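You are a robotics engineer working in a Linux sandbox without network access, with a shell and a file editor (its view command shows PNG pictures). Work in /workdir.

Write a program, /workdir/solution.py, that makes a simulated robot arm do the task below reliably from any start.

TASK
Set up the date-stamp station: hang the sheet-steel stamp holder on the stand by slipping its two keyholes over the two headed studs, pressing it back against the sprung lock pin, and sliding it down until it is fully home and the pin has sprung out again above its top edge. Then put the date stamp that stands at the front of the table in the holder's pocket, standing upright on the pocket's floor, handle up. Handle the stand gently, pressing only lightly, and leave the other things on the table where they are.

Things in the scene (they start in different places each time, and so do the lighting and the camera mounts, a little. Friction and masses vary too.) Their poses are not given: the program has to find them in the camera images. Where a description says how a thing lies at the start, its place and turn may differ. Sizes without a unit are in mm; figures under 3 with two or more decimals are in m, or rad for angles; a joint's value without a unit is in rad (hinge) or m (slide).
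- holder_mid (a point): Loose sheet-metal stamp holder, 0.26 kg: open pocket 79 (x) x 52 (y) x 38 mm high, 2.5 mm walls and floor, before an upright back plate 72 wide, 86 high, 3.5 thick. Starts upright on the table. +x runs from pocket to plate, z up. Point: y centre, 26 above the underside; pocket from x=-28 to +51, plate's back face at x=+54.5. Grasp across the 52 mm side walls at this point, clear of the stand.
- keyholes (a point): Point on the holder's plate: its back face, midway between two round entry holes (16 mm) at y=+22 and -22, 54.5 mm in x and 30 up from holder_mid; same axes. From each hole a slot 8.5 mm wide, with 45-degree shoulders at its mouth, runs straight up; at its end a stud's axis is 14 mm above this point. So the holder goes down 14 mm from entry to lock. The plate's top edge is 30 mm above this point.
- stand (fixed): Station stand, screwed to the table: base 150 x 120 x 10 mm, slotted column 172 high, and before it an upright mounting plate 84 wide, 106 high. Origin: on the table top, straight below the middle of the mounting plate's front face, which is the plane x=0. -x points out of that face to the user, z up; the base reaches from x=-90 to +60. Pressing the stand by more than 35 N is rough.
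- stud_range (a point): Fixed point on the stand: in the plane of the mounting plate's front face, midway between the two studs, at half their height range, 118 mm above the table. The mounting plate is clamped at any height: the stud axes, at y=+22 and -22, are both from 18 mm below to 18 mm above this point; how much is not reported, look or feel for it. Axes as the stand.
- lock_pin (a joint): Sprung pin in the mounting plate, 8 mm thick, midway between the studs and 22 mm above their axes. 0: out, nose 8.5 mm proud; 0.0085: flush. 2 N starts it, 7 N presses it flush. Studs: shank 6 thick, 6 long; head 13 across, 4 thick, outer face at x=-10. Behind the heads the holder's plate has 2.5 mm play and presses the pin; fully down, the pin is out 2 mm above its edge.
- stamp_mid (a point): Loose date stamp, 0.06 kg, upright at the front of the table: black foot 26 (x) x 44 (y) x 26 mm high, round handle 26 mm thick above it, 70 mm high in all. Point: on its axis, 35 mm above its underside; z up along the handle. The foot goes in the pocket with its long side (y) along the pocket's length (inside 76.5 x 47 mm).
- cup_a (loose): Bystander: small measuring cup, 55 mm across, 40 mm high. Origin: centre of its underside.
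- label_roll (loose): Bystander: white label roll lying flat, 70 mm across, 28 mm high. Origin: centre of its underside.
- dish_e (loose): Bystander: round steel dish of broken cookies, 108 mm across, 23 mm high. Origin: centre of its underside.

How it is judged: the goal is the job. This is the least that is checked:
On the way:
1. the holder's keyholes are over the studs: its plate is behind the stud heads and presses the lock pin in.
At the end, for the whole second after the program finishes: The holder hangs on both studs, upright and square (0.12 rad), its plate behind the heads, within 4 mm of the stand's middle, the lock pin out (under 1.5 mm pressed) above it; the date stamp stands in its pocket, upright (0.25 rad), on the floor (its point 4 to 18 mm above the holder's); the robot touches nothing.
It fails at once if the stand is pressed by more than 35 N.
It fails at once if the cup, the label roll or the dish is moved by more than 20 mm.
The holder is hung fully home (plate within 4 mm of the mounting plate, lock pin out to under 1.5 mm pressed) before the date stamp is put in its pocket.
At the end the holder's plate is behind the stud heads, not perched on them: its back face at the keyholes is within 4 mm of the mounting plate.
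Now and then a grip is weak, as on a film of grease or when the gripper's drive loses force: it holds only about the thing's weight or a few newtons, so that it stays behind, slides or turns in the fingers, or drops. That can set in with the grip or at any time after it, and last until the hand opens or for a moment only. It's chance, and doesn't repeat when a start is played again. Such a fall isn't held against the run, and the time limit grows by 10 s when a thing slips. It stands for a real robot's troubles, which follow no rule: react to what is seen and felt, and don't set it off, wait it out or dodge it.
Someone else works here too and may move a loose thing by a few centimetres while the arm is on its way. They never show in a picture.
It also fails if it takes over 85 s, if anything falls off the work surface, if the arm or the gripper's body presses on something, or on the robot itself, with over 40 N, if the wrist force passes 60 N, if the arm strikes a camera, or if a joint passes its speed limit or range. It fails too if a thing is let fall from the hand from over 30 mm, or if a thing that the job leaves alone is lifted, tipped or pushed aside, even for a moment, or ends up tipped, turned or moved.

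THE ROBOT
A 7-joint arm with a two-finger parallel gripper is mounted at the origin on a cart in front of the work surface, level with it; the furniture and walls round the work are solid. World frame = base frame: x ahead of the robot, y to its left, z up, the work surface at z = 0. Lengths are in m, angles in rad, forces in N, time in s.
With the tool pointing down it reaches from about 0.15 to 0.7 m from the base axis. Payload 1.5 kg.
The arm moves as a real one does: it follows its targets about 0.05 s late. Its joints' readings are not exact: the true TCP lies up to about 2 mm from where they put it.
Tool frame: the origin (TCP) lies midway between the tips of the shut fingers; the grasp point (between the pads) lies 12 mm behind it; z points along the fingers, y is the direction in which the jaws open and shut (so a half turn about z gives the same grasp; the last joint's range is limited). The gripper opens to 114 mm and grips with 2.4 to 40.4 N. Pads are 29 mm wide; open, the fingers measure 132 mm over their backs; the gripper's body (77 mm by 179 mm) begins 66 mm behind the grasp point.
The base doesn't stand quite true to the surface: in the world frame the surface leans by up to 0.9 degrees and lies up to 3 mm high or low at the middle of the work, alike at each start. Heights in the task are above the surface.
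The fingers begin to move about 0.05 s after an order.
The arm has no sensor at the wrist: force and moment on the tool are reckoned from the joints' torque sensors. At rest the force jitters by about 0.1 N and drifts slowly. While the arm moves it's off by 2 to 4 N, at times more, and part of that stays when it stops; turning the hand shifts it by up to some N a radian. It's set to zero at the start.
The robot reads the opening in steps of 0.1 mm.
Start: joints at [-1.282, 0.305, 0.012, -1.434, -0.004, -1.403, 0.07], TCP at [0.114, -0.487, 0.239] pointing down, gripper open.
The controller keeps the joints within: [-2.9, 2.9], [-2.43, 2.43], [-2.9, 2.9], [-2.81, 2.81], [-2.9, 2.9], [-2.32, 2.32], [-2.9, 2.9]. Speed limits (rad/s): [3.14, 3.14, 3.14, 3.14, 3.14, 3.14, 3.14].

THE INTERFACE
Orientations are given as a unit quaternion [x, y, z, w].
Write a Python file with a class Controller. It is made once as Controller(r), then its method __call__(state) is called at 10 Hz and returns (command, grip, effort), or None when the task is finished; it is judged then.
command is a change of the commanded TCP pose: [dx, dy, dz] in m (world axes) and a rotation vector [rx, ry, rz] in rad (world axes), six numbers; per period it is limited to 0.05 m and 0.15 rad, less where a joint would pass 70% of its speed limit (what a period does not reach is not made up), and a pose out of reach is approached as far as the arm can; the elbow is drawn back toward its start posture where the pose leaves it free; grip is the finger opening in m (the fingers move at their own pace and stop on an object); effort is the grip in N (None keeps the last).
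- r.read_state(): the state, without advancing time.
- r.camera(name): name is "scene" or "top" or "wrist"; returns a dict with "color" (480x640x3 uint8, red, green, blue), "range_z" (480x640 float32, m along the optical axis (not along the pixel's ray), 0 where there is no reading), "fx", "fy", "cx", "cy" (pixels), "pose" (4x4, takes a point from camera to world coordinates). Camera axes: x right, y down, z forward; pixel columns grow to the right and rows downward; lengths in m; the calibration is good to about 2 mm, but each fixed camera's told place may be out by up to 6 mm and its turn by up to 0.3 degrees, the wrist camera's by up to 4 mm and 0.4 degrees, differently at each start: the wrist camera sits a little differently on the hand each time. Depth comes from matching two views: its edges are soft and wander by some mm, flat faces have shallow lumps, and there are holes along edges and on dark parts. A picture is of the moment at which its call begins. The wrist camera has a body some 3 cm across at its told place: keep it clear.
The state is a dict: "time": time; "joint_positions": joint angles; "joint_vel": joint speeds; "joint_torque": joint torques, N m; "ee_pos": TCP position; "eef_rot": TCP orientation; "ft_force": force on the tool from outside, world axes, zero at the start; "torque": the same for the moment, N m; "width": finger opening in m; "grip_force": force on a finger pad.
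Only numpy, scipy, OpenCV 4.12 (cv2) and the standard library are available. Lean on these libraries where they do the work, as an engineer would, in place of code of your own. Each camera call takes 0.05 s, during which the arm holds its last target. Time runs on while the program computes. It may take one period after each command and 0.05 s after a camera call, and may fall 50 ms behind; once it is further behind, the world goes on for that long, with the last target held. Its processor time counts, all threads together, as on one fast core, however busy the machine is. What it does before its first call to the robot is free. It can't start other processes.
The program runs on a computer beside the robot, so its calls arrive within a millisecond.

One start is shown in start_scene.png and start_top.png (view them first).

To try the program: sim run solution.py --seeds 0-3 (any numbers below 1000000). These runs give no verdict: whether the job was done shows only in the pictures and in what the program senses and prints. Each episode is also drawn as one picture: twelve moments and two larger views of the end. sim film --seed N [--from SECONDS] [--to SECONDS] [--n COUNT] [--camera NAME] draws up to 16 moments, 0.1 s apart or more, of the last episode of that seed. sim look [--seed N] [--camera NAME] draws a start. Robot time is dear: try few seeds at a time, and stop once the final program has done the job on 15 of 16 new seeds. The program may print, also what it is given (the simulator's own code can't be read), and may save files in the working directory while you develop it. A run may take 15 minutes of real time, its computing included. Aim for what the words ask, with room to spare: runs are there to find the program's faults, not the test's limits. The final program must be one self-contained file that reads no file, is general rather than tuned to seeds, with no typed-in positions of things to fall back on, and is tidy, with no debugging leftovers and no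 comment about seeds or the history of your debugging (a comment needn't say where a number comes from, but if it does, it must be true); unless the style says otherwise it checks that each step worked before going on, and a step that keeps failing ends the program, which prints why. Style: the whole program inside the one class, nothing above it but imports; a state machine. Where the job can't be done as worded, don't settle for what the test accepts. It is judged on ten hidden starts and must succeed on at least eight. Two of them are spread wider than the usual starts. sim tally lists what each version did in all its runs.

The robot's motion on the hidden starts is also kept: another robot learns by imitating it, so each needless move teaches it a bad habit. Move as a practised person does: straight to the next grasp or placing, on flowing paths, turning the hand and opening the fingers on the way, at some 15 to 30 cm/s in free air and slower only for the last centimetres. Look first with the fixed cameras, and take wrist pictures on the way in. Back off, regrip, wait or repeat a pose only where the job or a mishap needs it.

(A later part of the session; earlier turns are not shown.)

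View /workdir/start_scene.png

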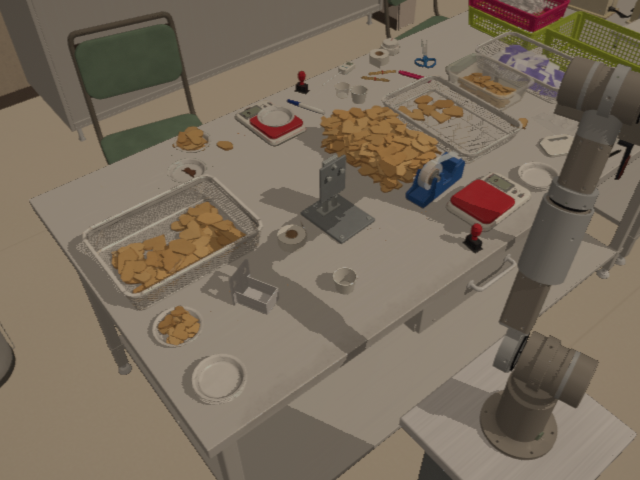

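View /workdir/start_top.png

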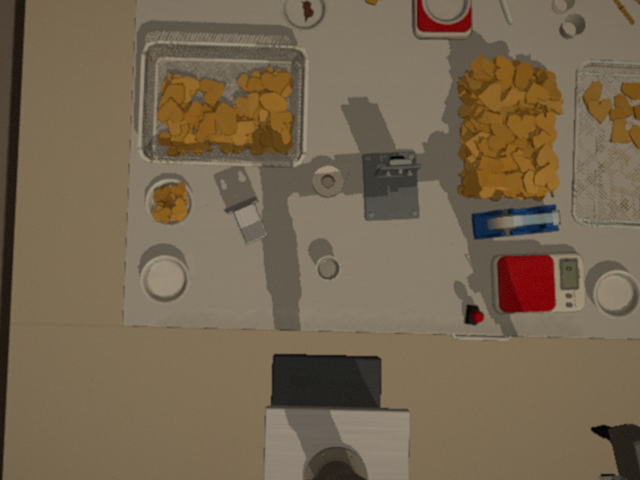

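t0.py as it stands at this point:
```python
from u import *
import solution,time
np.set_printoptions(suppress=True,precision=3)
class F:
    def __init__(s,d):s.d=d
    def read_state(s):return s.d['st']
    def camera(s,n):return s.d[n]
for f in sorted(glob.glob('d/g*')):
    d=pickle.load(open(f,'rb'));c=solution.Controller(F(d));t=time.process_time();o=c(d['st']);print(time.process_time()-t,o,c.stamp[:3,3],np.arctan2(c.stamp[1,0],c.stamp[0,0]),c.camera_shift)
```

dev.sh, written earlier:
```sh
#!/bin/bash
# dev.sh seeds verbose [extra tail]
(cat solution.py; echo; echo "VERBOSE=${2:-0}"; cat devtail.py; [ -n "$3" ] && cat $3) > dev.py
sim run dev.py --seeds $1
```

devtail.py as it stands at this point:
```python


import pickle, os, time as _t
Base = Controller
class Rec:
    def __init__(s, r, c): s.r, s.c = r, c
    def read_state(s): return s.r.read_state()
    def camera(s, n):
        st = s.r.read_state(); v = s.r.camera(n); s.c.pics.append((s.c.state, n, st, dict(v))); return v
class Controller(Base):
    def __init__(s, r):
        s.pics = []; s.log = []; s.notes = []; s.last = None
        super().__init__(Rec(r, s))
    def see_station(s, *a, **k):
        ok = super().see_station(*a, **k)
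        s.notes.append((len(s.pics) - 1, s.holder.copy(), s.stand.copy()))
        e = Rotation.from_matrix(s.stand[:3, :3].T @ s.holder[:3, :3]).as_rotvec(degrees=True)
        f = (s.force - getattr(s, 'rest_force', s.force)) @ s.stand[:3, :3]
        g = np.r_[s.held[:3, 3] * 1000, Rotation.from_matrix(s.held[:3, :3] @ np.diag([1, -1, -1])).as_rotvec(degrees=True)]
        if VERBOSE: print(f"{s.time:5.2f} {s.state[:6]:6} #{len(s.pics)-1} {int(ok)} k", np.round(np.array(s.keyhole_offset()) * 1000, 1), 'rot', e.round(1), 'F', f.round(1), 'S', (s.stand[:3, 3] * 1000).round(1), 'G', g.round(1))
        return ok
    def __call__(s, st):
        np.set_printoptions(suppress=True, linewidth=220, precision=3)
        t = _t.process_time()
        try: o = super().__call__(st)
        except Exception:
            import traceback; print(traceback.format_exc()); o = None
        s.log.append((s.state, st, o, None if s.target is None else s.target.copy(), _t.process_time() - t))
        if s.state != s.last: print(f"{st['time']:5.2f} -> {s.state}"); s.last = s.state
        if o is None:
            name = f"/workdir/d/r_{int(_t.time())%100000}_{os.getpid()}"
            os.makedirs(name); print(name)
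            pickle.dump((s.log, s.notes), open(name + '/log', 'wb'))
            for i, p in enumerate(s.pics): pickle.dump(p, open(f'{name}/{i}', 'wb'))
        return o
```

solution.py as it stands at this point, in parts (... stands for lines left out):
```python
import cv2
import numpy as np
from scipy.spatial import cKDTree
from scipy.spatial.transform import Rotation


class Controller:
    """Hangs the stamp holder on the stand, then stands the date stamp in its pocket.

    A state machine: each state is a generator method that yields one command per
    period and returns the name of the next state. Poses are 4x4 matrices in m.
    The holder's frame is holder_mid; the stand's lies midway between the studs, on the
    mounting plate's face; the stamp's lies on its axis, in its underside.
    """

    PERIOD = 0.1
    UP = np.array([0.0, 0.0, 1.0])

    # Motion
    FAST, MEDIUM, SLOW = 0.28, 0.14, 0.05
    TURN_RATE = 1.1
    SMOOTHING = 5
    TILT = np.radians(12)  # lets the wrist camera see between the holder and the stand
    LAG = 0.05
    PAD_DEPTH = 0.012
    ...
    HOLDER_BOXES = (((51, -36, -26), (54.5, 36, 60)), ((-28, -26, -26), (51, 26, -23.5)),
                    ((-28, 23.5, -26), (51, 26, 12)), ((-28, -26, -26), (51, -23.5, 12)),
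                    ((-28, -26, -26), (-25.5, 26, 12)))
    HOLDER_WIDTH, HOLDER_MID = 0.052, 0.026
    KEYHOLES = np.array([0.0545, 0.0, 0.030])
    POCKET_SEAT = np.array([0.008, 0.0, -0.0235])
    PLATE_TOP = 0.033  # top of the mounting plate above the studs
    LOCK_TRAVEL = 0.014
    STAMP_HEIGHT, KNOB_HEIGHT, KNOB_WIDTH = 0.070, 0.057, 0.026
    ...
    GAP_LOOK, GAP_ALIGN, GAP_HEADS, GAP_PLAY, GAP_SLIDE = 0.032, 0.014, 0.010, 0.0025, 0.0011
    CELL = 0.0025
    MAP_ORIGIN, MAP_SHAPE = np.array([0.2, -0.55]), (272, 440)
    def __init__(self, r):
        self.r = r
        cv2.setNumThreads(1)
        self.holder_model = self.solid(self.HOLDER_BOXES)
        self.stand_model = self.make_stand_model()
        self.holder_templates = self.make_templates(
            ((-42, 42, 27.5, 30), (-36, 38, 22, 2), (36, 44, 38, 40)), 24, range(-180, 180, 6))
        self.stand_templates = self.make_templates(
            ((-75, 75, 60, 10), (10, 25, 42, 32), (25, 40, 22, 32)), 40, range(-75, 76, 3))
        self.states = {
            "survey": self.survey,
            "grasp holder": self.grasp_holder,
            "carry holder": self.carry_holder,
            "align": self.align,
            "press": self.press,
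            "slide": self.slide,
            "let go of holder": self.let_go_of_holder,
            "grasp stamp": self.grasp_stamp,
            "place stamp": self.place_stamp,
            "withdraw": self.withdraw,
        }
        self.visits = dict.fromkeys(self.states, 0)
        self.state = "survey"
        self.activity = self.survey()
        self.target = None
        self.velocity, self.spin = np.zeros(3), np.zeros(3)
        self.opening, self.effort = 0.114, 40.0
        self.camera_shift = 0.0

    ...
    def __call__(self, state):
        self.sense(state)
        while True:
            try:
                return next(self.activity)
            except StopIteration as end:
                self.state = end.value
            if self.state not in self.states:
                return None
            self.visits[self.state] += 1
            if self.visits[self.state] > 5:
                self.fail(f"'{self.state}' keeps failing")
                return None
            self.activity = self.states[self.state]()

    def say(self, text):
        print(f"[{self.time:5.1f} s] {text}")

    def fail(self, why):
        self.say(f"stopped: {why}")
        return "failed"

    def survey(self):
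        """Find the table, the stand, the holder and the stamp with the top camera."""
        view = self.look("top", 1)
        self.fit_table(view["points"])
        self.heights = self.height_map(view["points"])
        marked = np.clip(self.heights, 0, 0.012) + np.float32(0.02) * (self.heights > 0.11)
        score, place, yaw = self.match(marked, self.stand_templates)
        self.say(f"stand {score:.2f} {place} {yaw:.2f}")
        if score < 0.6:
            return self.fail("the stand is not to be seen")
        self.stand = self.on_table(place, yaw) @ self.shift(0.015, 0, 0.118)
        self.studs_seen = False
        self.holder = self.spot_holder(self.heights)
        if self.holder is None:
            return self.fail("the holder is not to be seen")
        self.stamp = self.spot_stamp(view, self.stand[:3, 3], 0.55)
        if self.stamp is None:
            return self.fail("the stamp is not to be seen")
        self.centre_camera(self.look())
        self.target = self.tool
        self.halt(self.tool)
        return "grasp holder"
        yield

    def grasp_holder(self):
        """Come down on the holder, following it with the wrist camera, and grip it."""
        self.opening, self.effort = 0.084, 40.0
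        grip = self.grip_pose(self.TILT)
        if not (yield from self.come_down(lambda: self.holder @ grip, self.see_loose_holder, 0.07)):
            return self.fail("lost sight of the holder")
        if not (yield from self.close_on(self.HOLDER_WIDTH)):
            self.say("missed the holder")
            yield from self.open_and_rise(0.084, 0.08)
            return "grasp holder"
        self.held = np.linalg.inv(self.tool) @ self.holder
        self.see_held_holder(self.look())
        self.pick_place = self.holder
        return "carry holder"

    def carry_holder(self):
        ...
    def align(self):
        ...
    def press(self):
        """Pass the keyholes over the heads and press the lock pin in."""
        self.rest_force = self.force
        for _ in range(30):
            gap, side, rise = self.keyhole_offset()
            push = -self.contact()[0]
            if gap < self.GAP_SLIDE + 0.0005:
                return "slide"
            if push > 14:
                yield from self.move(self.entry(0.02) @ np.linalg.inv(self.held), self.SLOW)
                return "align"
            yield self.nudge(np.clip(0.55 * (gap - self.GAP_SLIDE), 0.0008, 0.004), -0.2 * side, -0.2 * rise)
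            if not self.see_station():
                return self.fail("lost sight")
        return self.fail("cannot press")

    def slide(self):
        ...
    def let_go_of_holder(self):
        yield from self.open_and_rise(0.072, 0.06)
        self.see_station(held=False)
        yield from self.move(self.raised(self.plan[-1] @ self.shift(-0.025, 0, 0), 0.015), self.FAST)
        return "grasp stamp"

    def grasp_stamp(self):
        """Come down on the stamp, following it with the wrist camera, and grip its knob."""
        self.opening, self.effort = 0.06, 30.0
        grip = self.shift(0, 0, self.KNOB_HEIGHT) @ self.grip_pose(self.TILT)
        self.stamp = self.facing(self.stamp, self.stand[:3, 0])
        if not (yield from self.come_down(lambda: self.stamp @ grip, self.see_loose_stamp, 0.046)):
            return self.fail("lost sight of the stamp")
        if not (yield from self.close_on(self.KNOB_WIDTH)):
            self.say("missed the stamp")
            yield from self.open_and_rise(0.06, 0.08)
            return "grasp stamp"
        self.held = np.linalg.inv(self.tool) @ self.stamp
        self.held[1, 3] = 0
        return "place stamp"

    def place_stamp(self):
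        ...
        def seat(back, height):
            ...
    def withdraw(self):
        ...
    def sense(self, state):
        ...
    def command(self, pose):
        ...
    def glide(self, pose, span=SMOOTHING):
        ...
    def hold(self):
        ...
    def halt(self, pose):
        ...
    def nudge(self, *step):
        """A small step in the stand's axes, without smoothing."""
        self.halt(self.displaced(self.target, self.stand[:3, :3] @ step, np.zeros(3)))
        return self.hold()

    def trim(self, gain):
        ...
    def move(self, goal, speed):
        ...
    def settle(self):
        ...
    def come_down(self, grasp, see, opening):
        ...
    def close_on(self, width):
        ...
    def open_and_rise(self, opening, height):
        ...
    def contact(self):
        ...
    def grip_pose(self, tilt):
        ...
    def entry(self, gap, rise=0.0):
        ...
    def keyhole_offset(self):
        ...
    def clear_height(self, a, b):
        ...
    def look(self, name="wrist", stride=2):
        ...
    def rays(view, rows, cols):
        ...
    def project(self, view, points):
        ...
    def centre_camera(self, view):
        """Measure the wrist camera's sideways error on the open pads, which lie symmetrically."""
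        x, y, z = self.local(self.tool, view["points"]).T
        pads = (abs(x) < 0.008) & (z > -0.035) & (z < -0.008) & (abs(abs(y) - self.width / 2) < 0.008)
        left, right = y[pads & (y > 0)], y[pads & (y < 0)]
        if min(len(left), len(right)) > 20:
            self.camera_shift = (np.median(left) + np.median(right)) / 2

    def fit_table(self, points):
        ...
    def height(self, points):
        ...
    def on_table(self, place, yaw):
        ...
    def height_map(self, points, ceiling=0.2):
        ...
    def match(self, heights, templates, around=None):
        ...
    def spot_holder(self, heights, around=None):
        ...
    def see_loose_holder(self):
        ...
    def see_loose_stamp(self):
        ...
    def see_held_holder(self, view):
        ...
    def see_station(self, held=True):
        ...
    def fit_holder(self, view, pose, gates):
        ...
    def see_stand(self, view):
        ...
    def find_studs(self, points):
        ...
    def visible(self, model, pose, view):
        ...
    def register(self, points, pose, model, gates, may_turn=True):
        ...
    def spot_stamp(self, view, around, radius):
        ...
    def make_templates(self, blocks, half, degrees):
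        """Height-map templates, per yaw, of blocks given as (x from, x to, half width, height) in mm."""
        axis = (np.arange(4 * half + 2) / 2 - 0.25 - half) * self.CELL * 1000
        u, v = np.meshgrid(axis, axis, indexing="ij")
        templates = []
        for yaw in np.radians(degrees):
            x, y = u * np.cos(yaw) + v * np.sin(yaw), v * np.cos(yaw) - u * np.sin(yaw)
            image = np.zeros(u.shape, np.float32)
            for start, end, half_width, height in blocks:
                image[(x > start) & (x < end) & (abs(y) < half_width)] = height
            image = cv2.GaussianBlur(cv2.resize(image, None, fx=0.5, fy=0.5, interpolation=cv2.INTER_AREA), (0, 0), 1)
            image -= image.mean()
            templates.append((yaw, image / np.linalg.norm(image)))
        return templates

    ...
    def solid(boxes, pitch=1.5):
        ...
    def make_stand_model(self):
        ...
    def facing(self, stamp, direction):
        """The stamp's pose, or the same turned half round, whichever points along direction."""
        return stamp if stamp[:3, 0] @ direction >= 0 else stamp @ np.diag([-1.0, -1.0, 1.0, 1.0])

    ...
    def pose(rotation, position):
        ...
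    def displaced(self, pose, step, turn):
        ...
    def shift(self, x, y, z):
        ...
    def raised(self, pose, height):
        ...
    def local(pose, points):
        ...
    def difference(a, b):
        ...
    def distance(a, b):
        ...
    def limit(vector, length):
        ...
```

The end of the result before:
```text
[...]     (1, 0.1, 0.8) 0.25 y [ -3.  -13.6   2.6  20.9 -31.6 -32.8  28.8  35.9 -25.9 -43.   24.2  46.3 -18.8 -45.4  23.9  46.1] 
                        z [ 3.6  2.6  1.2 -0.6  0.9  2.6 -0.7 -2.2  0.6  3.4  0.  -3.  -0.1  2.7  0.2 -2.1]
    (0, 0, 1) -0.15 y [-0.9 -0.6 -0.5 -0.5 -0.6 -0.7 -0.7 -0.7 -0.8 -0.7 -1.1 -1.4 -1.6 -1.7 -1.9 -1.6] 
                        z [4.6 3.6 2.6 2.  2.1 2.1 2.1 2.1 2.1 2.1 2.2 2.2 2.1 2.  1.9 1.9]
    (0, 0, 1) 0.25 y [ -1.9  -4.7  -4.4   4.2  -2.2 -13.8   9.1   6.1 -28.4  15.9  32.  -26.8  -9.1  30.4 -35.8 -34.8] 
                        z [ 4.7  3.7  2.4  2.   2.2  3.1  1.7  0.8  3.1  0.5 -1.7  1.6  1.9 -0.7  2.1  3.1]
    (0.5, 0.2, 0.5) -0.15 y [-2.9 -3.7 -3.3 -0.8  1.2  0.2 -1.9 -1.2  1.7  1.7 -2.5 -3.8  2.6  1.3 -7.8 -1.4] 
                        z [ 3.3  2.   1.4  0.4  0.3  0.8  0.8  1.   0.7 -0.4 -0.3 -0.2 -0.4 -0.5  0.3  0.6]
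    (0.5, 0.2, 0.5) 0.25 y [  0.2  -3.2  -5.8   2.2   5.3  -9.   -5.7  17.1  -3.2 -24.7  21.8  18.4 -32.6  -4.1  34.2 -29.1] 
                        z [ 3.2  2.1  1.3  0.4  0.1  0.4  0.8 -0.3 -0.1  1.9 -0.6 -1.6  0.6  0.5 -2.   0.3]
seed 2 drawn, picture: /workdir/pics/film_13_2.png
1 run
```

```bash
cd /workdir; rm -rf d/r_*; cat > solution.py <<'E'
import cv2
import numpy as np
from scipy.spatial import cKDTree
from scipy.spatial.transform import Rotation


class Controller:
    """Hangs the stamp holder on the stand, then stands the date stamp in its pocket.

    A state machine: each state is a generator method that yields one command per period
    and returns the name of the next state.

    Poses are 4x4 matrices in m. The holder's frame is holder_mid. The stand's lies on the
    mounting plate's face, midway between the studs. The stamp's lies in the middle of its
    underside, x along the long side of its foot. `held` is the carried thing in the tool frame.
    """

    PERIOD = 0.1
    MAX_VISITS = 6
    UP = np.array([0.0, 0.0, 1.0])

    # Motion
    FAST, BRISK, MEDIUM, SLOW = 0.28, 0.19, 0.14, 0.08
    TURN_RATE = 1.1
    SMOOTHING = 5  # periods over which the path is averaged: about one sway of the arm
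    LAG = 0.05
    TILT = np.radians(12)  # lets the wrist camera see between the holder and the stand
    PAD_DEPTH = 0.012

    # The parts; boxes are given by two corners in mm
    HOLDER_BOXES = (((51, -36, -26), (54.5, 36, 60)), ((-28, -26, -26), (51, 26, -23.5)),
                    ((-28, 23.5, -26), (51, 26, 12)), ((-28, -26, -26), (51, -23.5, 12)),
                    ((-28, -26, -26), (-25.5, 26, 12)))
    MOUNTING_PLATE = ((0, -42, -73), (7, 42, 33))
    HOLDER_WIDTH, HOLDER_MID = 0.052, 0.026
    KEYHOLES = np.array([0.0545, 0.0, 0.030])
    POCKET_SEAT = np.array([0.008, 0.0, -0.0235])
    LOCK_TRAVEL, BASE_HEIGHT = 0.014, 0.010
    STAMP_HEIGHT, KNOB_HEIGHT, KNOB_WIDTH = 0.070, 0.057, 0.026

    # Gaps between the holder's plate and the mounting plate
    GAP_NEAR, GAP_LOOK, GAP_ALIGN, GAP_PLAY, GAP_SLIDE = 0.06, 0.028, 0.0135, 0.0025, 0.0011

    # The height map of the work surface
    CELL = 0.0025
    MAP_ORIGIN, MAP_SHAPE = np.array([0.2, -0.55]), (272, 440)

    # Registration gates in mm, for a rough and for a close first guess
    WIDE_GATES, FINE_GATES = (12, 8, 8, 5, 4, 3, 2), (5, 3, 2, 1.5, 1.5)

    def __init__(self, r):
        self.r = r
        cv2.setNumThreads(1)
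        self.holder_model = self.solid(self.HOLDER_BOXES)
        self.stand_model = self.make_stand_model()
        self.holder_templates = self.make_templates(
            ((-42, 42, 27.5, 30), (-36, 38, 22, 2), (36, 44, 38, 40)), 24, range(-180, 180, 6))
        self.stand_templates = self.make_templates(
            ((-75, 75, 60, 10), (10, 25, 42, 32), (25, 40, 22, 32)), 40, range(-75, 76, 3))
        self.states = {
            "survey": self.survey,
            "grasp holder": self.grasp_holder,
            "carry holder": self.carry_holder,
            "align": self.align,
            "press": self.press,
            "slide": self.slide,
            "release holder": self.release_holder,
            "grasp stamp": self.grasp_stamp,
            "place stamp": self.place_stamp,
            "withdraw": self.withdraw,
            # after a mishap
            "back off": self.back_off,
            "regrip": self.regrip,
            "set holder down": self.set_holder_down,
            "find holder": self.find_holder,
            "find stamp": self.find_stamp,
        }
        self.visits = dict.fromkeys(self.states, 0)
        self.state = "survey"
        self.activity = self.survey()
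        self.target = None
        self.velocity, self.spin = np.zeros(3), np.zeros(3)
        self.opening, self.effort = 0.114, 40.0
        self.camera_shift = 0.0
        self.table_checked = self.face_seen = self.studs_seen = False

    def __call__(self, state):
        self.sense(state)
        while True:
            try:
                return next(self.activity)
            except StopIteration as end:
                self.state = end.value
            if self.state not in self.states:
                return None
            self.visits[self.state] += 1
            if self.visits[self.state] > self.MAX_VISITS:
                self.fail(f"'{self.state}' keeps failing")
                return None
            self.activity = self.states[self.state]()

    def say(self, text):
        print(f"[{self.time:5.1f} s] {text}")

    def mishap(self, what, remedy):
        self.say(f"{what}: {remedy}")
        return remedy

    def fail(self, why):
        self.say(f"stopped: {why}")
        return "failed"

    # ------------------------------------------------------- states: the job itself

    def survey(self):
        """Find the table, the stand, the holder and the stamp with the top camera."""
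        self.centre_camera(self.look())
        self.target = self.tool
        self.halt(self.tool)
        for _ in range(3):
            missing = self.see_table(self.look("top", 1))
            if not missing:
                return "grasp holder"
            yield self.hold()
        return self.fail(f"the {missing} is not to be seen")

    def grasp_holder(self):
        """Come down on the holder, following it with the wrist camera, and grip its side walls."""
        self.opening, self.effort = 0.084, 40.0
        grip = self.grip_pose(self.TILT)
        if not (yield from self.come_down(lambda: self.holder @ grip, self.see_loose_holder, 0.07)):
            return self.mishap("could not get at the holder", "find holder")
        if not (yield from self.grip_holder()):
            return self.mishap("missed the holder", "find holder")
        return "carry holder"

    def carry_holder(self):
        """Lift the holder over what is in the way and bring it before the stand."""
        start = self.holder
        near = self.entry(np.clip(self.keyhole_offset()[0], self.GAP_LOOK, self.GAP_NEAR))
        level = self.clear_height(start, near) + self.HOLDER_MID
        for pose, speed in ((start, self.BRISK), (near, self.FAST)):
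            pose = self.raised(pose, max(level - self.height(pose[:3, 3]), 0))
            yield from self.move(self.carrying(pose), speed, self.has_holder)
            if not self.holder_firm(self.look()):
                return self.mishap("the holder slips", "set holder down")
        return "align"

    def align(self):
        """Find the studs on the way in and bring the keyholes in line with them, short of their heads."""
        previous = np.ones(2)
        for period in range(45):
            if not self.studs_seen and period > 0 or period % 3 == 1:
                if not self.see_hanging():
                    return self.mishap("the holder slips", "set holder down")
            self.holder = self.tool @ self.held
            gap, *error = self.keyhole_offset()
            foreseen = 2 * np.array(error) - previous
            previous = np.array(error)
            if self.studs_seen and gap < self.GAP_ALIGN + 0.004 and \
                    max(np.hypot(*error), np.hypot(*foreseen)) < 0.0009:
                return "press"
            if np.linalg.norm(self.velocity) < 0.05:
                self.trim((0.15, 0.03 if period < 15 else 0.08, 0.25))
            goal = self.entry(self.GAP_ALIGN if self.studs_seen else self.GAP_LOOK)
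            step, turn = self.difference(self.plan[-1], self.carrying(goal))
            yield self.glide(self.displaced(self.plan[-1], self.limit(step, 0.012), self.limit(turn, 0.05)))
        return self.fail("the keyholes do not come in line" if self.studs_seen else "the studs are not to be seen")

    def press(self):
        """Pass the keyholes over the heads and press the lock pin in."""
        self.rest_force = self.force
        self.halt(self.target)
        for _ in range(20):
            gap, side, rise = self.keyhole_offset()
            push = -self.contact()[0]
            if gap < self.GAP_SLIDE + 0.0006:
                return "slide"
            if push > 16:
                break
            forward = np.clip(0.55 * (gap - self.GAP_SLIDE), 0.0008, 0.004) if push < 5 + 800 * (0.01 - gap) else 0.0
            yield self.nudge(forward, -0.1 * side, -0.2 * rise)
            if not self.see_hanging():
                return self.mishap("the holder slips", "regrip" if self.hooked() else "back off")
        return self.mishap("the keyholes do not pass the heads", "back off")

    def slide(self):
        """Slide the holder down the slots until it is home and the pin is out."""
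        for _ in range(20):
            gap, side, rise = self.keyhole_offset()
            left = rise + self.LOCK_TRAVEL
            if left < 0.0007 and self.pin_out:
                return "release holder"
            if self.contact()[2] > 14:
                break
            down = np.clip(0.5 * left, 0.001, 0.0038)
            yield self.nudge(np.clip(0.4 * (gap - self.GAP_SLIDE), -0.0005, 0.001), -0.1 * side, -down)
            if not self.see_hanging():
                return self.mishap("the holder slips", "regrip" if self.hooked() else "back off")
        return self.mishap("the holder does not go home", "regrip" if self.hooked() else "back off")

    def release_holder(self):
        """Let go, and check on the way up that the holder hangs locked."""
        yield from self.open_and_rise(0.072, 0.06)
        if not self.see_hung():
            return self.mishap("the holder is gone", "find holder")
        if not self.locked():
            return self.mishap("the holder is not locked", "regrip" if self.hooked() else "find holder")
        self.say("the holder hangs, locked")
        yield from self.move(self.raised(self.plan[-1] @ self.shift(-0.025, 0, 0), 0.015), self.FAST)
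        return "grasp stamp"

    def grasp_stamp(self):
        """Come down on the stamp, following it with the wrist camera, and grip its knob."""
        self.opening, self.effort = 0.06, 30.0
        grip = self.shift(0, 0, self.KNOB_HEIGHT) @ self.grip_pose(self.TILT)
        outward = self.stamp[:3, 3] / np.linalg.norm(self.stamp[:3, 3])
        self.stamp = self.facing(self.stamp, self.stand[:3, 0] + 0.5 * outward)
        if not (yield from self.come_down(lambda: self.stamp @ grip, self.see_loose_stamp, 0.046)):
            return self.mishap("could not get at the stamp", "find stamp")
        if not (yield from self.close_on(self.KNOB_WIDTH)):
            return self.mishap("missed the stamp", "find stamp")
        self.held = np.linalg.inv(self.tool) @ self.stamp
        self.held[1, 3] = 0.0
        return "place stamp"

    def place_stamp(self):
        """Carry the stamp over the pocket and lower it to the floor."""

        def seat(back, height):
            return self.holder @ self.shift(*self.POCKET_SEAT + (-back, 0, height))

        lift = self.clear_height(self.stamp, seat(0.035, 0)) - self.height(self.stamp[:3, 3])
        legs = ((self.raised(self.stamp, lift), self.BRISK), (seat(0.035, 0.058), self.FAST),
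                (seat(0, 0.055), self.MEDIUM), (seat(0, 0.04), self.MEDIUM))
        for pose, speed in legs:
            if not (yield from self.move(self.carrying(pose), speed, self.has_stamp)):
                return self.mishap("the stamp slipped out", "find stamp")
        view = self.look()
        self.see_hung(view)
        if not self.see_held_stamp(view):
            return self.mishap("the stamp slipped out", "find stamp")
        self.rest_force = self.force
        if (yield from self.move(self.carrying(seat(0, 0.0005)), 0.1, self.free)):
            yield from self.settle(self.free)
        return "withdraw"

    def withdraw(self):
        """Let go, rise clear and check the finished station."""
        yield from self.open_and_rise(0.052, 0.055)
        yield from self.settle()
        view = self.look()
        if not (self.see_hung(view) and self.locked()):
            return self.fail("the holder no longer hangs locked")
        if not self.stamp_seated(view):
            return self.mishap("the stamp does not stand in the pocket", "find stamp")
        self.say("done: the stamp stands in the locked holder")
        return "done"

    # ------------------------------------------------------- states: after a mishap

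    def back_off(self):
        """Take the keyholes off the studs again."""
        gap, _, rise = self.keyhole_offset()
        self.halt(self.tool)
        for step in ((0, 0, np.clip(-rise, 0, 0.008)), (gap - 0.022, 0, 0)):
            goal = self.displaced(self.plan[-1], self.stand[:3, :3] @ step, np.zeros(3))
            yield from self.move(goal, 0.05, self.has_holder)
        yield from self.settle(self.has_holder)
        if self.holder_firm(self.look()):
            return "align"
        return "regrip" if self.hooked() else "set holder down"

    def regrip(self):
        """Take a fresh grip on the holder while the studs carry it."""
        self.opening = 0.07
        self.halt(self.tool)
        for _ in range(3):
            yield self.hold()
        if not (self.see_hung() and self.hooked()):
            return "find holder"
        if self.locked():
            return "release holder"
        upright = self.pose(self.stand[:3, :3], self.holder[:3, 3])
        yield from self.move(upright @ self.grip_pose(self.TILT), self.SLOW)
        yield from self.settle()
        self.rest_force = self.force
        if not (yield from self.grip_holder()):
            return self.mishap("missed the holder", "regrip")
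        self.see_hanging()
        return "slide"

    def set_holder_down(self):
        """Lower a slipping holder on to the nearest free place before letting go of it."""
        self.halt(self.target)
        self.rest_force = self.force
        place = self.free_place(self.tool[:3, 3])
        for _ in range(25):
            if not (self.has_holder() and self.free()):
                break
            self.see_held_holder(self.look(), self.WIDE_GATES)
            lowest = (self.holder_model[::20, :3] @ self.holder[2, :3]).min()
            upright = self.holder[2, 2] > 0.75
            step = place + self.UP * (self.HOLDER_MID if upright else -lowest) - self.holder[:3, 3]
            sideways = np.linalg.norm(step[:2])
            if step[2] > -0.002 or sideways > 0.01 and self.holder[2, 3] + lowest < place[2] + 0.003:
                break
            if sideways > 0.015 and self.holder[2, 3] + lowest < place[2] + 0.055:
                step[2] = 0.0
            turn = np.cross(self.holder[:3, 2], self.UP) * (upright and self.tool[2, 2] < -0.87)
            step = self.limit(0.5 * step - 0.001 * self.UP, 0.018)
            self.halt(self.displaced(self.target, step, self.limit(0.4 * turn, 0.07)))
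            yield self.hold()
        self.holder = self.pose(self.holder[:3, :3], (*self.tool[:2, 3], self.holder[2, 3]))
        return "find holder"

    def find_holder(self):
        """Open the hand and look for the holder from above."""
        for view in self.search(self.holder, 0.084):
            if not isinstance(view, dict):
                yield view
            elif self.see_loose_holder(view):
                return "grasp holder"
        return self.fail("the holder is lost, or does not stand upright")

    def find_stamp(self):
        """Open the hand and look for the stamp from above."""
        for view in self.search(self.tool, 0.06):
            if not isinstance(view, dict):
                yield view
            elif self.stamp_seated(view):
                return "withdraw"
            elif self.see_loose_stamp(view, 0.3):
                return "grasp stamp"
        return self.fail("the stamp is lost, or does not stand upright")

    def search(self, around, opening):
        yield from self.open_and_rise(opening, max(0.11 - self.height(self.tool[:3, 3]), 0.0))
        for height in (0.0, 0.06, 0.06):
            yield from self.move(self.raised(self.plan[-1], height), self.BRISK)
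            yield from self.settle()
            yield self.look()

    # ------------------------------------------------------------------------ checks

    def has_holder(self):
        return abs(self.width - self.HOLDER_WIDTH) < 0.004

    def has_stamp(self):
        return abs(self.width - self.KNOB_WIDTH) < 0.005

    def free(self):
        return np.linalg.norm(self.force - self.rest_force) < 11

    def contact(self):
        """The force on the hand since rest_force was noted, in the stand's axes."""
        return (self.force - self.rest_force) @ self.stand[:3, :3]

    def keyhole_offset(self):
        """The entry holes' gap to the mounting plate, and how far beside and above the studs they are."""
        x, y, z = self.local(self.stand, self.holder[:3, :3] @ self.KEYHOLES + self.holder[:3, 3])
        return -x, y, z

    def hooked(self):
        gap, side, rise = self.keyhole_offset()
        return gap < self.GAP_PLAY + 0.001 and abs(side) < 0.003 and -0.016 < rise < -0.003

    def locked(self):
        skew = np.linalg.norm(self.difference(self.stand, self.holder)[1])
        return self.hooked() and self.keyhole_offset()[2] < 0.001 - self.LOCK_TRAVEL and skew < 0.08 and self.pin_out

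    def holder_firm(self, view):
        """Whether the holder still sits in the hand about as it was gripped."""
        if not self.see_held_holder(view, self.FINE_GATES):
            self.see_held_holder(view, self.WIDE_GATES)
            return False
        step, turn = self.difference(self.gripped, self.held)
        return self.has_holder() and np.linalg.norm(step) < 0.004 and np.linalg.norm(turn) < 0.08

    def stamp_seated(self, view):
        knob = self.spot_knob(view, self.holder[:3, 3], 0.06)
        if knob is None:
            return False
        x, y, z = self.local(self.holder, knob) - self.POCKET_SEAT
        return abs(x) < 0.022 and abs(y) < 0.012 and abs(z - self.STAMP_HEIGHT) < 0.003

    # ------------------------------------------------------------------------ motion

    def sense(self, state):
        self.time = state["time"]
        self.tool = self.pose(Rotation.from_quat(state["eef_rot"]).as_matrix(), state["ee_pos"])
        self.force = np.array(state["ft_force"])
        self.width, self.grip_force = state["width"], state["grip_force"]

    def glide(self, pose):
        """Add pose to the plan and command the plan's mean, which rounds corners and spares the arm from swaying."""
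        self.plan = self.plan[1:] + [pose]
        poses = np.array(self.plan)
        mean = self.pose(Rotation.from_matrix(poses[:, :3, :3]).mean().as_matrix(), poses[:, :3, 3].mean(0))
        step, turn = self.difference(self.target, self.tool)
        step, turn = step + self.LAG * self.velocity, turn + self.LAG * self.spin
        # A large lag means that the arm did not take all of the last commands.
        self.target = self.displaced(self.target, 0.5 * (step - self.limit(step, 0.012)),
                                     0.5 * (turn - self.limit(turn, 0.05)))
        step, turn = self.difference(self.target, mean)
        step, turn = self.limit(step, 0.04), self.limit(turn, 0.14)
        self.velocity, self.spin = step / self.PERIOD, turn / self.PERIOD
        self.target = self.displaced(self.target, step, turn)
        return np.r_[step, turn], self.opening, self.effort

    def hold(self):
        return self.glide(self.plan[-1])

    def halt(self, pose):
        self.plan = [pose] * self.SMOOTHING

    def nudge(self, *step):
        """A small step in the stand's axes, without smoothing."""
        self.halt(self.displaced(self.target, self.stand[:3, :3] @ step, np.zeros(3)))
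        return self.hold()

    def trim(self, gains):
        """Pull the reckoned target toward where the arm is, so that the next commands make up the difference.

        The gains are along the stand's axes; the arm sways if it is corrected briskly sideways.
        """
        step, turn = self.difference(self.target, self.tool)
        step = self.stand[:3, :3] @ (gains * ((step + self.LAG * self.velocity) @ self.stand[:3, :3]))
        self.target = self.displaced(self.target, step, 0.05 * (turn + self.LAG * self.spin))

    def move(self, goal, speed, all_well=lambda: True):
        """Plan a straight line to goal. The arm is still under way on return; settle lets it arrive."""
        start = self.plan[-1]
        step, turn = self.difference(start, goal)
        periods = max(np.linalg.norm(step) / speed, np.linalg.norm(turn) / self.TURN_RATE) / self.PERIOD
        count = max(int(periods + 0.7), int(periods > 1e-3))
        for done in range(1, count + 1):
            yield self.glide(self.displaced(start, step * done / count, turn * done / count))
            if not all_well():
                self.halt(self.target)
                return False
        return True

    def settle(self, all_well=lambda: True):
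        while not np.allclose(self.plan[0], self.plan[-1]) and all_well():
            yield self.hold()

    def come_down(self, grasp, see, opening):
        """Approach grasp() from above while see() keeps it up to date; start over if the thing has been moved."""
        yield from self.move(self.raised(grasp(), np.clip(self.tool[2, 3] - grasp()[2, 3], 0.085, 0.11)), self.FAST)
        for _ in range(3):
            if not see():
                yield from self.settle()
                if not see():
                    return False
            yield from self.move(self.raised(grasp(), 0.085), self.BRISK)
            self.rest_force = self.force
            for height in (0.045, 0.004):
                before = grasp()
                free = yield from self.move(self.raised(before, height), self.MEDIUM, self.free)
                if not (free and see() and self.distance(before, grasp()) < 0.01):
                    break
            else:
                self.opening = opening
                yield from self.move(grasp(), self.MEDIUM)
                for _ in range(2):
                    yield self.hold()
                return self.free()
            self.halt(self.target)
            yield from self.move(self.raised(before, 0.1), self.MEDIUM)
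        return False

    def close_on(self, width):
        self.opening = 0.0
        for _ in range(12):
            yield self.hold()
            if self.grip_force > 0.5 and self.width < width + 0.002 or self.width < width - 0.005:
                break
        return abs(self.width - width) < 0.004

    def grip_holder(self):
        if not (yield from self.close_on(self.HOLDER_WIDTH)):
            return False
        self.held = np.linalg.inv(self.tool) @ self.holder
        seen = self.see_held_holder(self.look(), self.WIDE_GATES)
        self.gripped = self.held
        self.target = self.tool
        self.halt(self.tool)
        return seen

    def open_and_rise(self, opening, height):
        self.opening = opening
        self.halt(self.tool)
        for _ in range(3):
            yield self.hold()
            if self.grip_force < 0.5:
                break
        yield from self.move(self.plan[-1] @ self.shift(0, 0, -height), self.BRISK)

    def grip_pose(self, tilt):
        """The tool's pose about a grasp point: jaws along y, pointing down and by tilt toward +x."""
        turn = Rotation.from_euler("xy", (np.pi, -tilt)).as_matrix()
        return self.pose(turn, self.PAD_DEPTH * turn[:, 2])

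    def carrying(self, pose):
        """The tool's pose that puts the held thing at pose."""
        return pose @ np.linalg.inv(self.held)

    def entry(self, gap):
        """The holder's pose with its entry holes on the studs' axes, gap before the mounting plate."""
        return self.stand @ self.shift(*(-gap, 0, 0) - self.KEYHOLES)

    def clear_height(self, start, end):
        """The height at which a carried thing's underside passes over everything between two poses."""
        cells = np.argwhere(self.heights > 0.045)
        places = self.MAP_ORIGIN + self.CELL * cells - start[:2, 3]
        line = (end - start)[:2, 3]
        along = np.clip(places @ line / max(line @ line, 1e-9), 0, 1)
        near = np.linalg.norm(places - along[:, None] * line, axis=1) < 0.1
        near &= np.linalg.norm(places + (start - self.stand)[:2, 3], axis=1) > 0.07
        near &= np.linalg.norm(places, axis=1) > 0.03
        return self.heights[tuple(cells[near].T)].max(initial=0.045) + 0.022

    def free_place(self, near):
        """The nearest point on the table, or on the stand's base, with room for the holder."""
        taken = (abs(cv2.blur(self.heights, (3, 3))) > 0.007) | ~self.surface
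        room = cv2.distanceTransform((~taken).astype(np.uint8), cv2.DIST_L2, 3) * self.CELL
        places = self.MAP_ORIGIN + self.CELL * np.argwhere(room >= min(0.07, room.max()))
        place = places[np.linalg.norm(places - near[:2], axis=1).argmin()]
        on_base = self.on_table(self.entry(0.022)[:2, 3], 0)[:3, 3] + self.BASE_HEIGHT * self.UP
        return min((self.on_table(place, 0)[:3, 3], on_base), key=lambda point: np.linalg.norm((point - near)[:2]))

    # -------------------------------------------------------------------- perception

    def look(self, name="wrist", stride=2):
        """A picture with its depth as world points; the wrist camera's leaves out depth edges and the hand."""
        self.sense(self.r.read_state())
        view = dict(self.r.camera(name), name=name, stride=stride)
        view["pose"] = np.array(view["pose"])
        depth = view["range_z"]
        good = depth > 0
        if name == "wrist":
            view["pose"][:3, 3] -= self.camera_shift * self.tool[:3, 1]
            depth = cv2.medianBlur(depth, 3)
            good = cv2.morphologyEx(depth, cv2.MORPH_GRADIENT, np.ones((3, 3), np.uint8)) < 0.05 * depth
        rows, cols = (stride * index for index in np.nonzero(good[::stride, ::stride]))
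        points = self.rays(view, rows, cols) * depth[rows, cols, None] + view["pose"][:3, 3]
        x, y, z = self.local(self.tool, points).T
        hand = (name == "wrist") & ((z < -0.075) | (z < 0.005) & (abs(x) < 0.02) & (abs(y) > self.width / 2 - 0.003))
        view.update(depth=depth, points=points[~hand], rows=rows[~hand], cols=cols[~hand],
                    hand=points[hand], hand_pixels=(rows[hand], cols[hand]))
        return view

    @staticmethod
    def rays(view, rows, cols):
        rays = np.c_[(cols - view["cx"]) / view["fx"], (rows - view["cy"]) / view["fy"], np.ones(np.size(rows))]
        return rays @ view["pose"][:3, :3].T

    def project(self, view, points):
        x, y, z = self.local(view["pose"], points).T
        return x / z * view["fx"] + view["cx"], y / z * view["fy"] + view["cy"], z

    def centre_camera(self, view):
        """Measure the wrist camera's sideways error on the open pads, which lie symmetrically."""
        x, y, z = self.local(self.tool, np.vstack([view["hand"], view["points"]])).T
        pads = (abs(x) < 0.008) & (z > -0.035) & (z < -0.008) & (abs(abs(y) - self.width / 2) < 0.008)
        left, right = y[pads & (y > 0)], y[pads & (y < 0)]
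        if min(len(left), len(right)) > 20:
            self.camera_shift = (np.median(left) + np.median(right)) / 2

    def see_table(self, view):
        """Map the work surface and find the three things on it; returns the name of one that is missing."""
        self.fit_table(view["points"])
        self.heights, self.surface = self.height_map(view["points"], 0.2)
        marked = np.clip(self.heights, 0, 0.012) + np.float32(0.02) * (self.heights > 0.11)
        score, place, yaw = self.match(marked, self.stand_templates)
        if score < 0.6:
            return "stand"
        self.stand = self.on_table(place, yaw) @ self.shift(0.015, 0, 0.118)
        self.holder = self.spot_holder(self.heights)
        if self.holder is None:
            return "holder"
        self.clear_map(self.holder @ self.shift(0.013, 0, 0), (0.055, 0.048))
        self.stamp = self.spot_stamp(view, np.zeros(3), 0.72)
        return "stamp" if self.stamp is None else None

    def clear_map(self, pose, half_sizes):
        places = self.MAP_ORIGIN + self.CELL * np.stack(np.indices(self.MAP_SHAPE), -1)
        self.heights[(abs((places - pose[:2, 3]) @ pose[:2, :2]) < half_sizes).all(-1)] = 0

    def fit_table(self, points):
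        points = points[::11]
        points = points[(abs(points - (0.55, 0, 0)) < (0.3, 0.5, 0.025)).all(1)]
        design = np.c_[points[:, :2], np.ones(len(points))]
        keep = np.ones(len(points), bool)
        for tolerance in (0.01, 0.006, 0.005, 0.005):
            self.table = np.linalg.lstsq(design[keep], points[keep, 2], rcond=None)[0]
            keep = abs(design @ self.table - points[:, 2]) < tolerance

    def height(self, points):
        return points[..., 2] - points[..., :2] @ self.table[:2] - self.table[2]

    def on_table(self, place, yaw):
        lean = Rotation.from_rotvec((self.table[1], -self.table[0], 0)) * Rotation.from_rotvec(yaw * self.UP)
        return self.pose(lean.as_matrix(), np.r_[place[:2], place[:2] @ self.table[:2] + self.table[2]])

    def height_map(self, points, ceiling):
        """Mean height per cell, and which cells were seen."""
        heights = self.height(points)
        cells = np.round((points[:, :2] - self.MAP_ORIGIN) / self.CELL).astype(int)
        keep = ((cells >= 0) & (cells < self.MAP_SHAPE)).all(1) & (heights > -0.03) & (heights < ceiling)
        index = np.ravel_multi_index(cells[keep].T, self.MAP_SHAPE)
        sums = (np.bincount(index, weights, np.prod(self.MAP_SHAPE)) for weights in (heights[keep], None))
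        total, count = (cv2.GaussianBlur(np.float32(each).reshape(self.MAP_SHAPE), (0, 0), 0.7) for each in sums)
        return total / (count + 1e-3), count > 0.02

    def match(self, heights, templates, around=None):
        """The best normalised correlation of a height map with the templates: score, place, yaw."""
        size = len(templates[0][1])
        half, corner = size // 2, np.zeros(2, int)
        if around is not None:
            span = size + 90
            middle = np.round((around[:2] - self.MAP_ORIGIN) / self.CELL).astype(int)
            corner = np.clip(middle - span // 2, 0, np.array(self.MAP_SHAPE) - span)
            heights = heights[corner[0]:corner[0] + span, corner[1]:corner[1] + span]
        variance = cv2.blur(heights ** 2, (size, size)) - cv2.blur(heights, (size, size)) ** 2
        spread = size * np.sqrt(np.maximum(variance, 0) + 0.002 ** 2)[half:-half, half:-half]
        best = (-1.0, None, None)
        for yaw, template in templates:
            _, score, _, cell = cv2.minMaxLoc(cv2.matchTemplate(heights, template, cv2.TM_CCORR) / spread)
            if score > best[0]:
                best = (score, self.MAP_ORIGIN + self.CELL * (corner + cell[::-1] + half), yaw)
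        return best

    def spot_holder(self, heights, around=None):
        score, place, yaw = self.match(np.clip(heights, 0, 0.04), self.holder_templates, around)
        return self.on_table(place, yaw) @ self.shift(-0.013, 0, self.HOLDER_MID) if score > 0.55 else None

    def see_loose_holder(self, view=None):
        """Follow the standing holder with the wrist camera, searching round about if it has been moved."""
        view = view or self.look()
        pose = self.fit_holder(view, self.holder, self.WIDE_GATES)
        if pose is None:
            pose = self.spot_holder(self.height_map(view["points"], 0.1)[0], self.holder[:3, 3])
            pose = None if pose is None else self.fit_holder(view, pose, self.WIDE_GATES)
        if pose is None or pose[2, 2] < 0.9:
            return False
        self.holder = pose
        if not self.table_checked:
            # The holder's underside gives the table's height better than the top camera does.
            error = self.height(pose[:3, 3]) - self.HOLDER_MID
            self.table[2] += error
            self.stand, self.stamp = self.raised(self.stand, error), self.raised(self.stamp, error)
            self.table_checked = True
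        return True

    def see_held_holder(self, view, gates):
        pose = self.fit_holder(view, self.tool @ self.held, gates)
        if pose is None:
            pose = self.fit_holder(view, self.holder, gates)
        if pose is not None:
            self.holder, self.held = pose, np.linalg.inv(self.tool) @ pose
        return pose is not None

    def see_hanging(self):
        """Measure the held holder and the stand in one picture; returns whether the grip is firm."""
        view = self.look()
        firm = self.holder_firm(view)
        self.see_stand(view)
        return firm

    def see_hung(self, view=None):
        """Measure the holder on the studs and the stand in one picture."""
        view = view or self.look()
        pose = self.fit_holder(view, self.holder, self.WIDE_GATES)
        if pose is not None:
            self.holder = pose
            self.see_stand(view)
        return pose is not None

    def fit_holder(self, view, pose, gates):
        """The holder's pose refined from a guess, or None if the depth does not bear it out."""
        points = view["points"][::2]
        bounds = np.array([0.044, 0.038, 0.045]) + gates[0] / 1000
        points = points[(abs(self.local(pose, points) - (0.013, 0, 0.017)) < bounds).all(1)]
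        model = self.visible(self.holder_model, pose, view)
        pose = self.register(points[::1 + len(points) // 2000], pose, model, gates)
        cols, rows, ranges = self.project(view, model[::3, :3] @ pose[:3, :3].T + pose[:3, 3])
        inside = (cols > 0) & (cols < 639) & (rows > 0) & (rows < 479)
        nearest = cv2.erode(np.where(view["depth"] > 0, view["depth"], np.float32(9)), np.ones((5, 5), np.uint8))
        beyond = nearest[rows[inside].round().astype(int), cols[inside].round().astype(int)] - ranges[inside]
        borne_out, seen_through = np.sum((beyond > -0.008) & (beyond < 0.003)), np.sum(beyond >= 0.003)
        return pose if borne_out > 0.85 * max(borne_out + seen_through, 0.25 * len(cols)) else None

    def see_stand(self, view):
        """Refine the stand's pose on the mounting plate, the studs and the pin, and see whether the pin is out."""
        points = view["points"]
        points = points[(abs(self.local(self.stand, points) - (0, 0, -0.02)) < (0.03, 0.065, 0.078)).all(1)]
        x, y, z = self.local(self.stand, points).T
        pin = x[(abs(y) < 0.003) & (abs(z - 0.0235) < 0.004) & (x < -0.002)]
        self.pin_nose = -np.percentile(pin, 2) if len(pin) > 8 else 0.0
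        self.pin_out = self.pin_nose > 0.0068
        x, _, z = self.local(self.holder, points).T
        points = points[(x > self.KEYHOLES[0] + 0.003) | (z > 0.063) | (x > self.KEYHOLES[0] + 0.001) & (z > 0.058)]
        if len(points) < 150 or not (self.studs_seen or self.find_studs(points)):
            return
        near = self.local(self.stand, points)
        detail = (near[:, 0] < -0.002) | (near[:, 2] > 0.03)
        points = np.vstack([part[::1 + len(part) // most] for part, most in ((points[detail], 1200), (points[~detail], 600))])
        model = self.visible(self.stand_model, self.stand, view)
        self.stand = self.register(points, self.stand, model, (3, 2, 1.5, 1.5), self.keyhole_offset()[0] > 0.012)

    def find_studs(self, points):
        """First close looks at the stand: the mounting plate's face and edges, then the heads of the studs."""
        x, y, z = self.local(self.stand, points).T
        counts, edges = np.histogram(x[z < 0.012], np.arange(-0.03, 0.031, 0.002))
        face = abs(x - edges[counts.argmax()] - 0.001) < 0.004
        design = np.c_[np.ones(len(x)), y, z]
        for tolerance in (0.002, 0.0012, 0.001):
            if face.sum() < 150:
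                return False
            plane = np.linalg.lstsq(design[face], x[face], rcond=None)[0]
            face = abs(design @ plane - x) < tolerance
        (right, left), (bottom, top) = np.percentile((y[face], z[face]), (0.4, 99.6), axis=1).T
        if abs(left - right - 0.083) > 0.005 or top - bottom < 0.02 or np.hypot(*plane[1:]) > 0.2:
            return False
        turn = Rotation.from_rotvec((0, plane[2], -plane[1])).as_matrix()
        self.stand = self.stand @ self.pose(turn, (plane[0], 0, 0)) @ self.shift(0, (left + right) / 2, bottom + 0.069)
        x, y, z = self.local(self.stand, points).T
        heads = (x > -0.0095) & (x < -0.006) & (abs(abs(y) - 0.022) < 0.003)
        if top - bottom > 0.072 and heads.sum() > 15:
            self.stand = self.stand @ self.shift(0, 0, np.percentile(z[heads], 70) - 0.006)
            self.studs_seen = True
        return self.studs_seen

    def visible(self, model, pose, view):
        eye = self.local(pose, view["pose"][:3, 3])
        return model[np.einsum("ij,ij->i", eye - model[:, :3], model[:, 3:]) > 0]

    def register(self, points, pose, model, gates, may_turn=True):
        """Robust point-to-plane registration of a model, one round per gate."""
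        tree = cKDTree(model[:, :3], balanced_tree=False, compact_nodes=False)
        damping = np.diag([0.1] * 3 + [1e-4] * 3 if may_turn else [30] * 3 + [1e3] * 3)
        for gate in np.array(gates) / 1000:
            near = self.local(pose, points)
            distance, index = tree.query(near, distance_upper_bound=gate + 0.0005)
            near, mates = near[np.isfinite(distance)], model[index[np.isfinite(distance)]]
            error = np.einsum("ij,ij->i", near - mates[:, :3], mates[:, 3:])
            jacobian = np.c_[mates[:, 3:], np.cross(near, mates[:, 3:])]
            weighted = jacobian.T / (1 + (3 * error / gate) ** 2)
            change = np.linalg.solve(weighted @ jacobian + damping, weighted @ error)
            pose = pose @ self.pose(Rotation.from_rotvec(change[3:]).as_matrix(), change[:3])
        return pose

    def see_loose_stamp(self, view=None, radius=0.12):
        seen = self.spot_stamp(view or self.look(), self.stamp[:3, 3] if radius < 0.2 else self.tool[:3, 3], radius)
        if seen is not None:
            self.stamp = self.facing(seen, self.stamp[:3, 0])
        return seen is not None

    def see_held_stamp(self, view):
        """Correct the stamp's place in the hand by the top of its knob."""
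        expected = (self.tool @ self.held @ self.shift(0, 0, self.STAMP_HEIGHT))[:3, 3]
        knob = self.spot_knob(view, expected, 0.02)
        if knob is not None:
            self.held[:3, 3] += (knob - expected) @ self.tool[:3, :3] * (1, 0, 1)
        return self.has_stamp()

    @staticmethod
    def is_red(colors):
        red, green, blue = np.moveaxis(colors.astype(np.int16), -1, 0)
        return (red > 25) & (red > 2 * green) & (red > 2 * blue)

    def spot_knob(self, view, around, radius):
        """The top of the red knob nearest to around."""
        red = self.is_red(view["color"][view["rows"], view["cols"]])
        points, pixels = view["points"][red], np.c_[view["rows"], view["cols"]][red]
        cells = tuple(pixels.T // view["stride"])
        mask = np.zeros(view["depth"][::view["stride"], ::view["stride"]].shape, np.uint8)
        mask[cells] = 1
        labels = cv2.connectedComponents(cv2.dilate(mask, np.ones((2, 2), np.uint8)))[1][cells]
        best = None
        for label in np.flatnonzero(np.bincount(labels) > 25):
            blob = points[labels == label]
            middle = np.median(blob, axis=0)
            area = len(blob) * (view["stride"] * self.local(view["pose"], middle)[2] / view["fx"]) ** 2
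            away = np.linalg.norm((middle - around)[:2])
            if not (1.5e-4 < area < 11e-4 and self.height(middle) > 0.008 and away < radius):
                continue
            radius = away
            if view["name"] == "wrist":
                best = blob[blob[:, 2] > np.percentile(blob[:, 2], 90) - 0.002].mean(0) + 0.0005 * self.UP
            elif self.height(middle) > 0.04:
                eye, ray = view["pose"][:3, 3], self.rays(view, *pixels[labels == label].mean(0))[0]
                along = (self.height(eye) - self.KNOB_HEIGHT) / (self.height(eye) - self.height(eye + ray))
                best = eye + along * ray + (self.STAMP_HEIGHT - self.KNOB_HEIGHT) * self.UP
        return best

    def spot_stamp(self, view, around, radius):
        """The standing stamp nearest to around: its place from the knob, its turn from the black foot."""
        knob = self.spot_knob(view, around, radius)
        if knob is None or not 0.06 < self.height(knob) < 0.088:
            return None
        poses = [self.pose(self.on_table(knob, yaw)[:3, :3], knob) @ self.shift(0, 0, -self.STAMP_HEIGHT)
                 for yaw in np.radians(np.arange(0, 180, 4))]
        return self.match_foot(view, poses)

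    def match_foot(self, view, poses):
        """Of the stamp's possible poses, the one whose foot covers the most black and the least else."""
        corners = np.array([(x * a, y * b, z) for x, y, z in ((22, 13, 0), (22, 13, 7), (19, 11, 26))
                            for a in (-1, 1) for b in (-1, 1)]) / 1000
        outlines = np.array([np.c_[self.project(view, corners @ pose[:3, :3].T + pose[:3, 3])[:2]] for pose in poses])
        left, top = np.clip(outlines.min((0, 1)) - 12, 0, (630, 470)).astype(int)
        right, bottom = np.maximum(outlines.max((0, 1)) + 12, (left + 2, top + 2)).astype(int)
        hand = np.zeros(view["depth"].shape, np.uint8)
        hand[view["hand_pixels"]] = 1
        colors = view["color"][top:bottom, left:right]
        known = ~self.is_red(colors) & (cv2.dilate(hand[top:bottom, left:right], np.ones((11, 11), np.uint8)) == 0)
        grey = np.float32(colors[..., 1])
        votes = known * np.clip(3 - 7.5 * grey / max(np.percentile(grey, 75), 1), -1, 1)
        scores = []
        for outline in outlines:
            mask = np.zeros(votes.shape, np.uint8)
            cv2.fillConvexPoly(mask, cv2.convexHull(np.int32(16 * (outline - (left, top)))), 1, shift=4)
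            scores.append(votes[mask > 0].sum())
        return poses[np.argmax(scores)]

    # ----------------------------------------------------------- models and geometry

    def make_templates(self, blocks, half, degrees):
        """Height-map templates, per yaw, of blocks given as (x from, x to, half width, height) in mm."""
        axis = (np.arange(4 * half + 2) / 2 - 0.25 - half) * self.CELL * 1000
        u, v = np.meshgrid(axis, axis, indexing="ij")
        templates = []
        for yaw in np.radians(degrees):
            x, y = u * np.cos(yaw) + v * np.sin(yaw), v * np.cos(yaw) - u * np.sin(yaw)
            image = np.zeros(u.shape, np.float32)
            for start, end, half_width, height in blocks:
                image[(x > start) & (x < end) & (abs(y) < half_width)] = height
            image = cv2.GaussianBlur(cv2.resize(image, None, fx=0.5, fy=0.5, interpolation=cv2.INTER_AREA), (0, 0), 1)
            image -= image.mean()
            templates.append((yaw, image / np.linalg.norm(image)))
        return templates

    @staticmethod
    def solid(boxes, pitch=1.5):
        """Surface points (m) and normals of a union of boxes."""
        faces = []
        for low, high in boxes:
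            cuts = [np.linspace(a, b, 2 * round((b - a) / pitch) + 1)[1::2] for a, b in zip(low, high)]
            for axis in range(3):
                for side, level in ((-1, low[axis]), (1, high[axis])):
                    grid = np.stack(np.meshgrid(*cuts[:axis], [level], *cuts[axis + 1:]), -1).reshape(-1, 3)
                    faces.append(np.c_[grid, np.tile(side * np.eye(3)[axis], (len(grid), 1))])
        model = np.vstack(faces)
        for low, high in boxes:
            outside = model[:, :3] + 0.1 * model[:, 3:]
            model = model[~((outside > low) & (outside < high)).all(1)]
        return model * ((0.001,) * 3 + (1,) * 3)

    def make_stand_model(self):
        """The mounting plate with the upper halves of the heads, the shanks and the pin."""
        parts = [self.solid((self.MOUNTING_PLATE,))]
        rods = ((-22, 0, 6.5, -10, -6), (22, 0, 6.5, -10, -6), (-22, 0, 3, -6, 0), (22, 0, 3, -6, 0), (0, 22, 4, -5, 0))
        for y, z, radius, start, end in rods:
            x, angle = (a.ravel() for a in np.meshgrid(np.arange(start + 0.5, end), np.linspace(0, np.pi, 25)))
            normals = np.c_[np.zeros(len(x)), np.cos(angle), np.sin(angle)]
            parts.append(np.c_[(np.outer(x, (1, 0, 0)) + (0, y, z) + radius * normals) / 1000, normals])
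        return np.vstack(parts)

    @staticmethod
    def facing(stamp, direction):
        """The stamp's pose, or the same turned half round, whichever points along direction."""
        return stamp if stamp[:3, 0] @ direction >= 0 else stamp @ np.diag([-1.0, -1.0, 1.0, 1.0])

    @staticmethod
    def pose(rotation, position):
        pose = np.eye(4)
        pose[:3, :3], pose[:3, 3] = rotation, position
        return pose

    def shift(self, x, y, z):
        return self.pose(np.eye(3), (x, y, z))

    def raised(self, pose, height):
        return self.shift(0, 0, height) @ pose

    def displaced(self, pose, step, turn):
        return self.pose(Rotation.from_rotvec(turn).as_matrix() @ pose[:3, :3], pose[:3, 3] + step)

    @staticmethod
    def difference(a, b):
        return b[:3, 3] - a[:3, 3], Rotation.from_matrix(b[:3, :3] @ a[:3, :3].T).as_rotvec()

    @staticmethod
    def distance(a, b):
        return np.linalg.norm(a[:3, 3] - b[:3, 3])

    @staticmethod
    def local(pose, points):
        return (points - pose[:3, 3]) @ pose[:3, :3]

    @staticmethod
    def limit(vector, length):
        return vector * min(1.0, length / max(np.linalg.norm(vector), 1e-12))
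E
python3 - <<'E'
s=open('devtail.py').read()
s=s.replace("""    def see_station(s, *a, **k):
        ok = super().see_station(*a, **k)
""","""    def see_stand(s, *a, **k):
        super().see_stand(*a, **k); ok = s.studs_seen
""").replace("'G', g.round(1))","'G', g.round(1), 'pin %.1f' % (1000*s.pin_nose))").replace("        return ok\n","")
s=s.replace("""        if s.state != s.last: print(f"{st['time']:5.2f} -> {s.state}"); s.last = s.state
""","""        if s.state != s.last: s.seq.append(f"{s.state}@{st['time']:.1f}"); s.last = s.state
""").replace("s.last = None","s.last = None; s.seq = []").replace("os.makedirs(name); print(name)","os.makedirs(name); print(', '.join(s.seq)); print(name)")
open('devtail.py','w').write(s)
E
python3 t0.py; ./dev.sh 3,5,6,7 1
```

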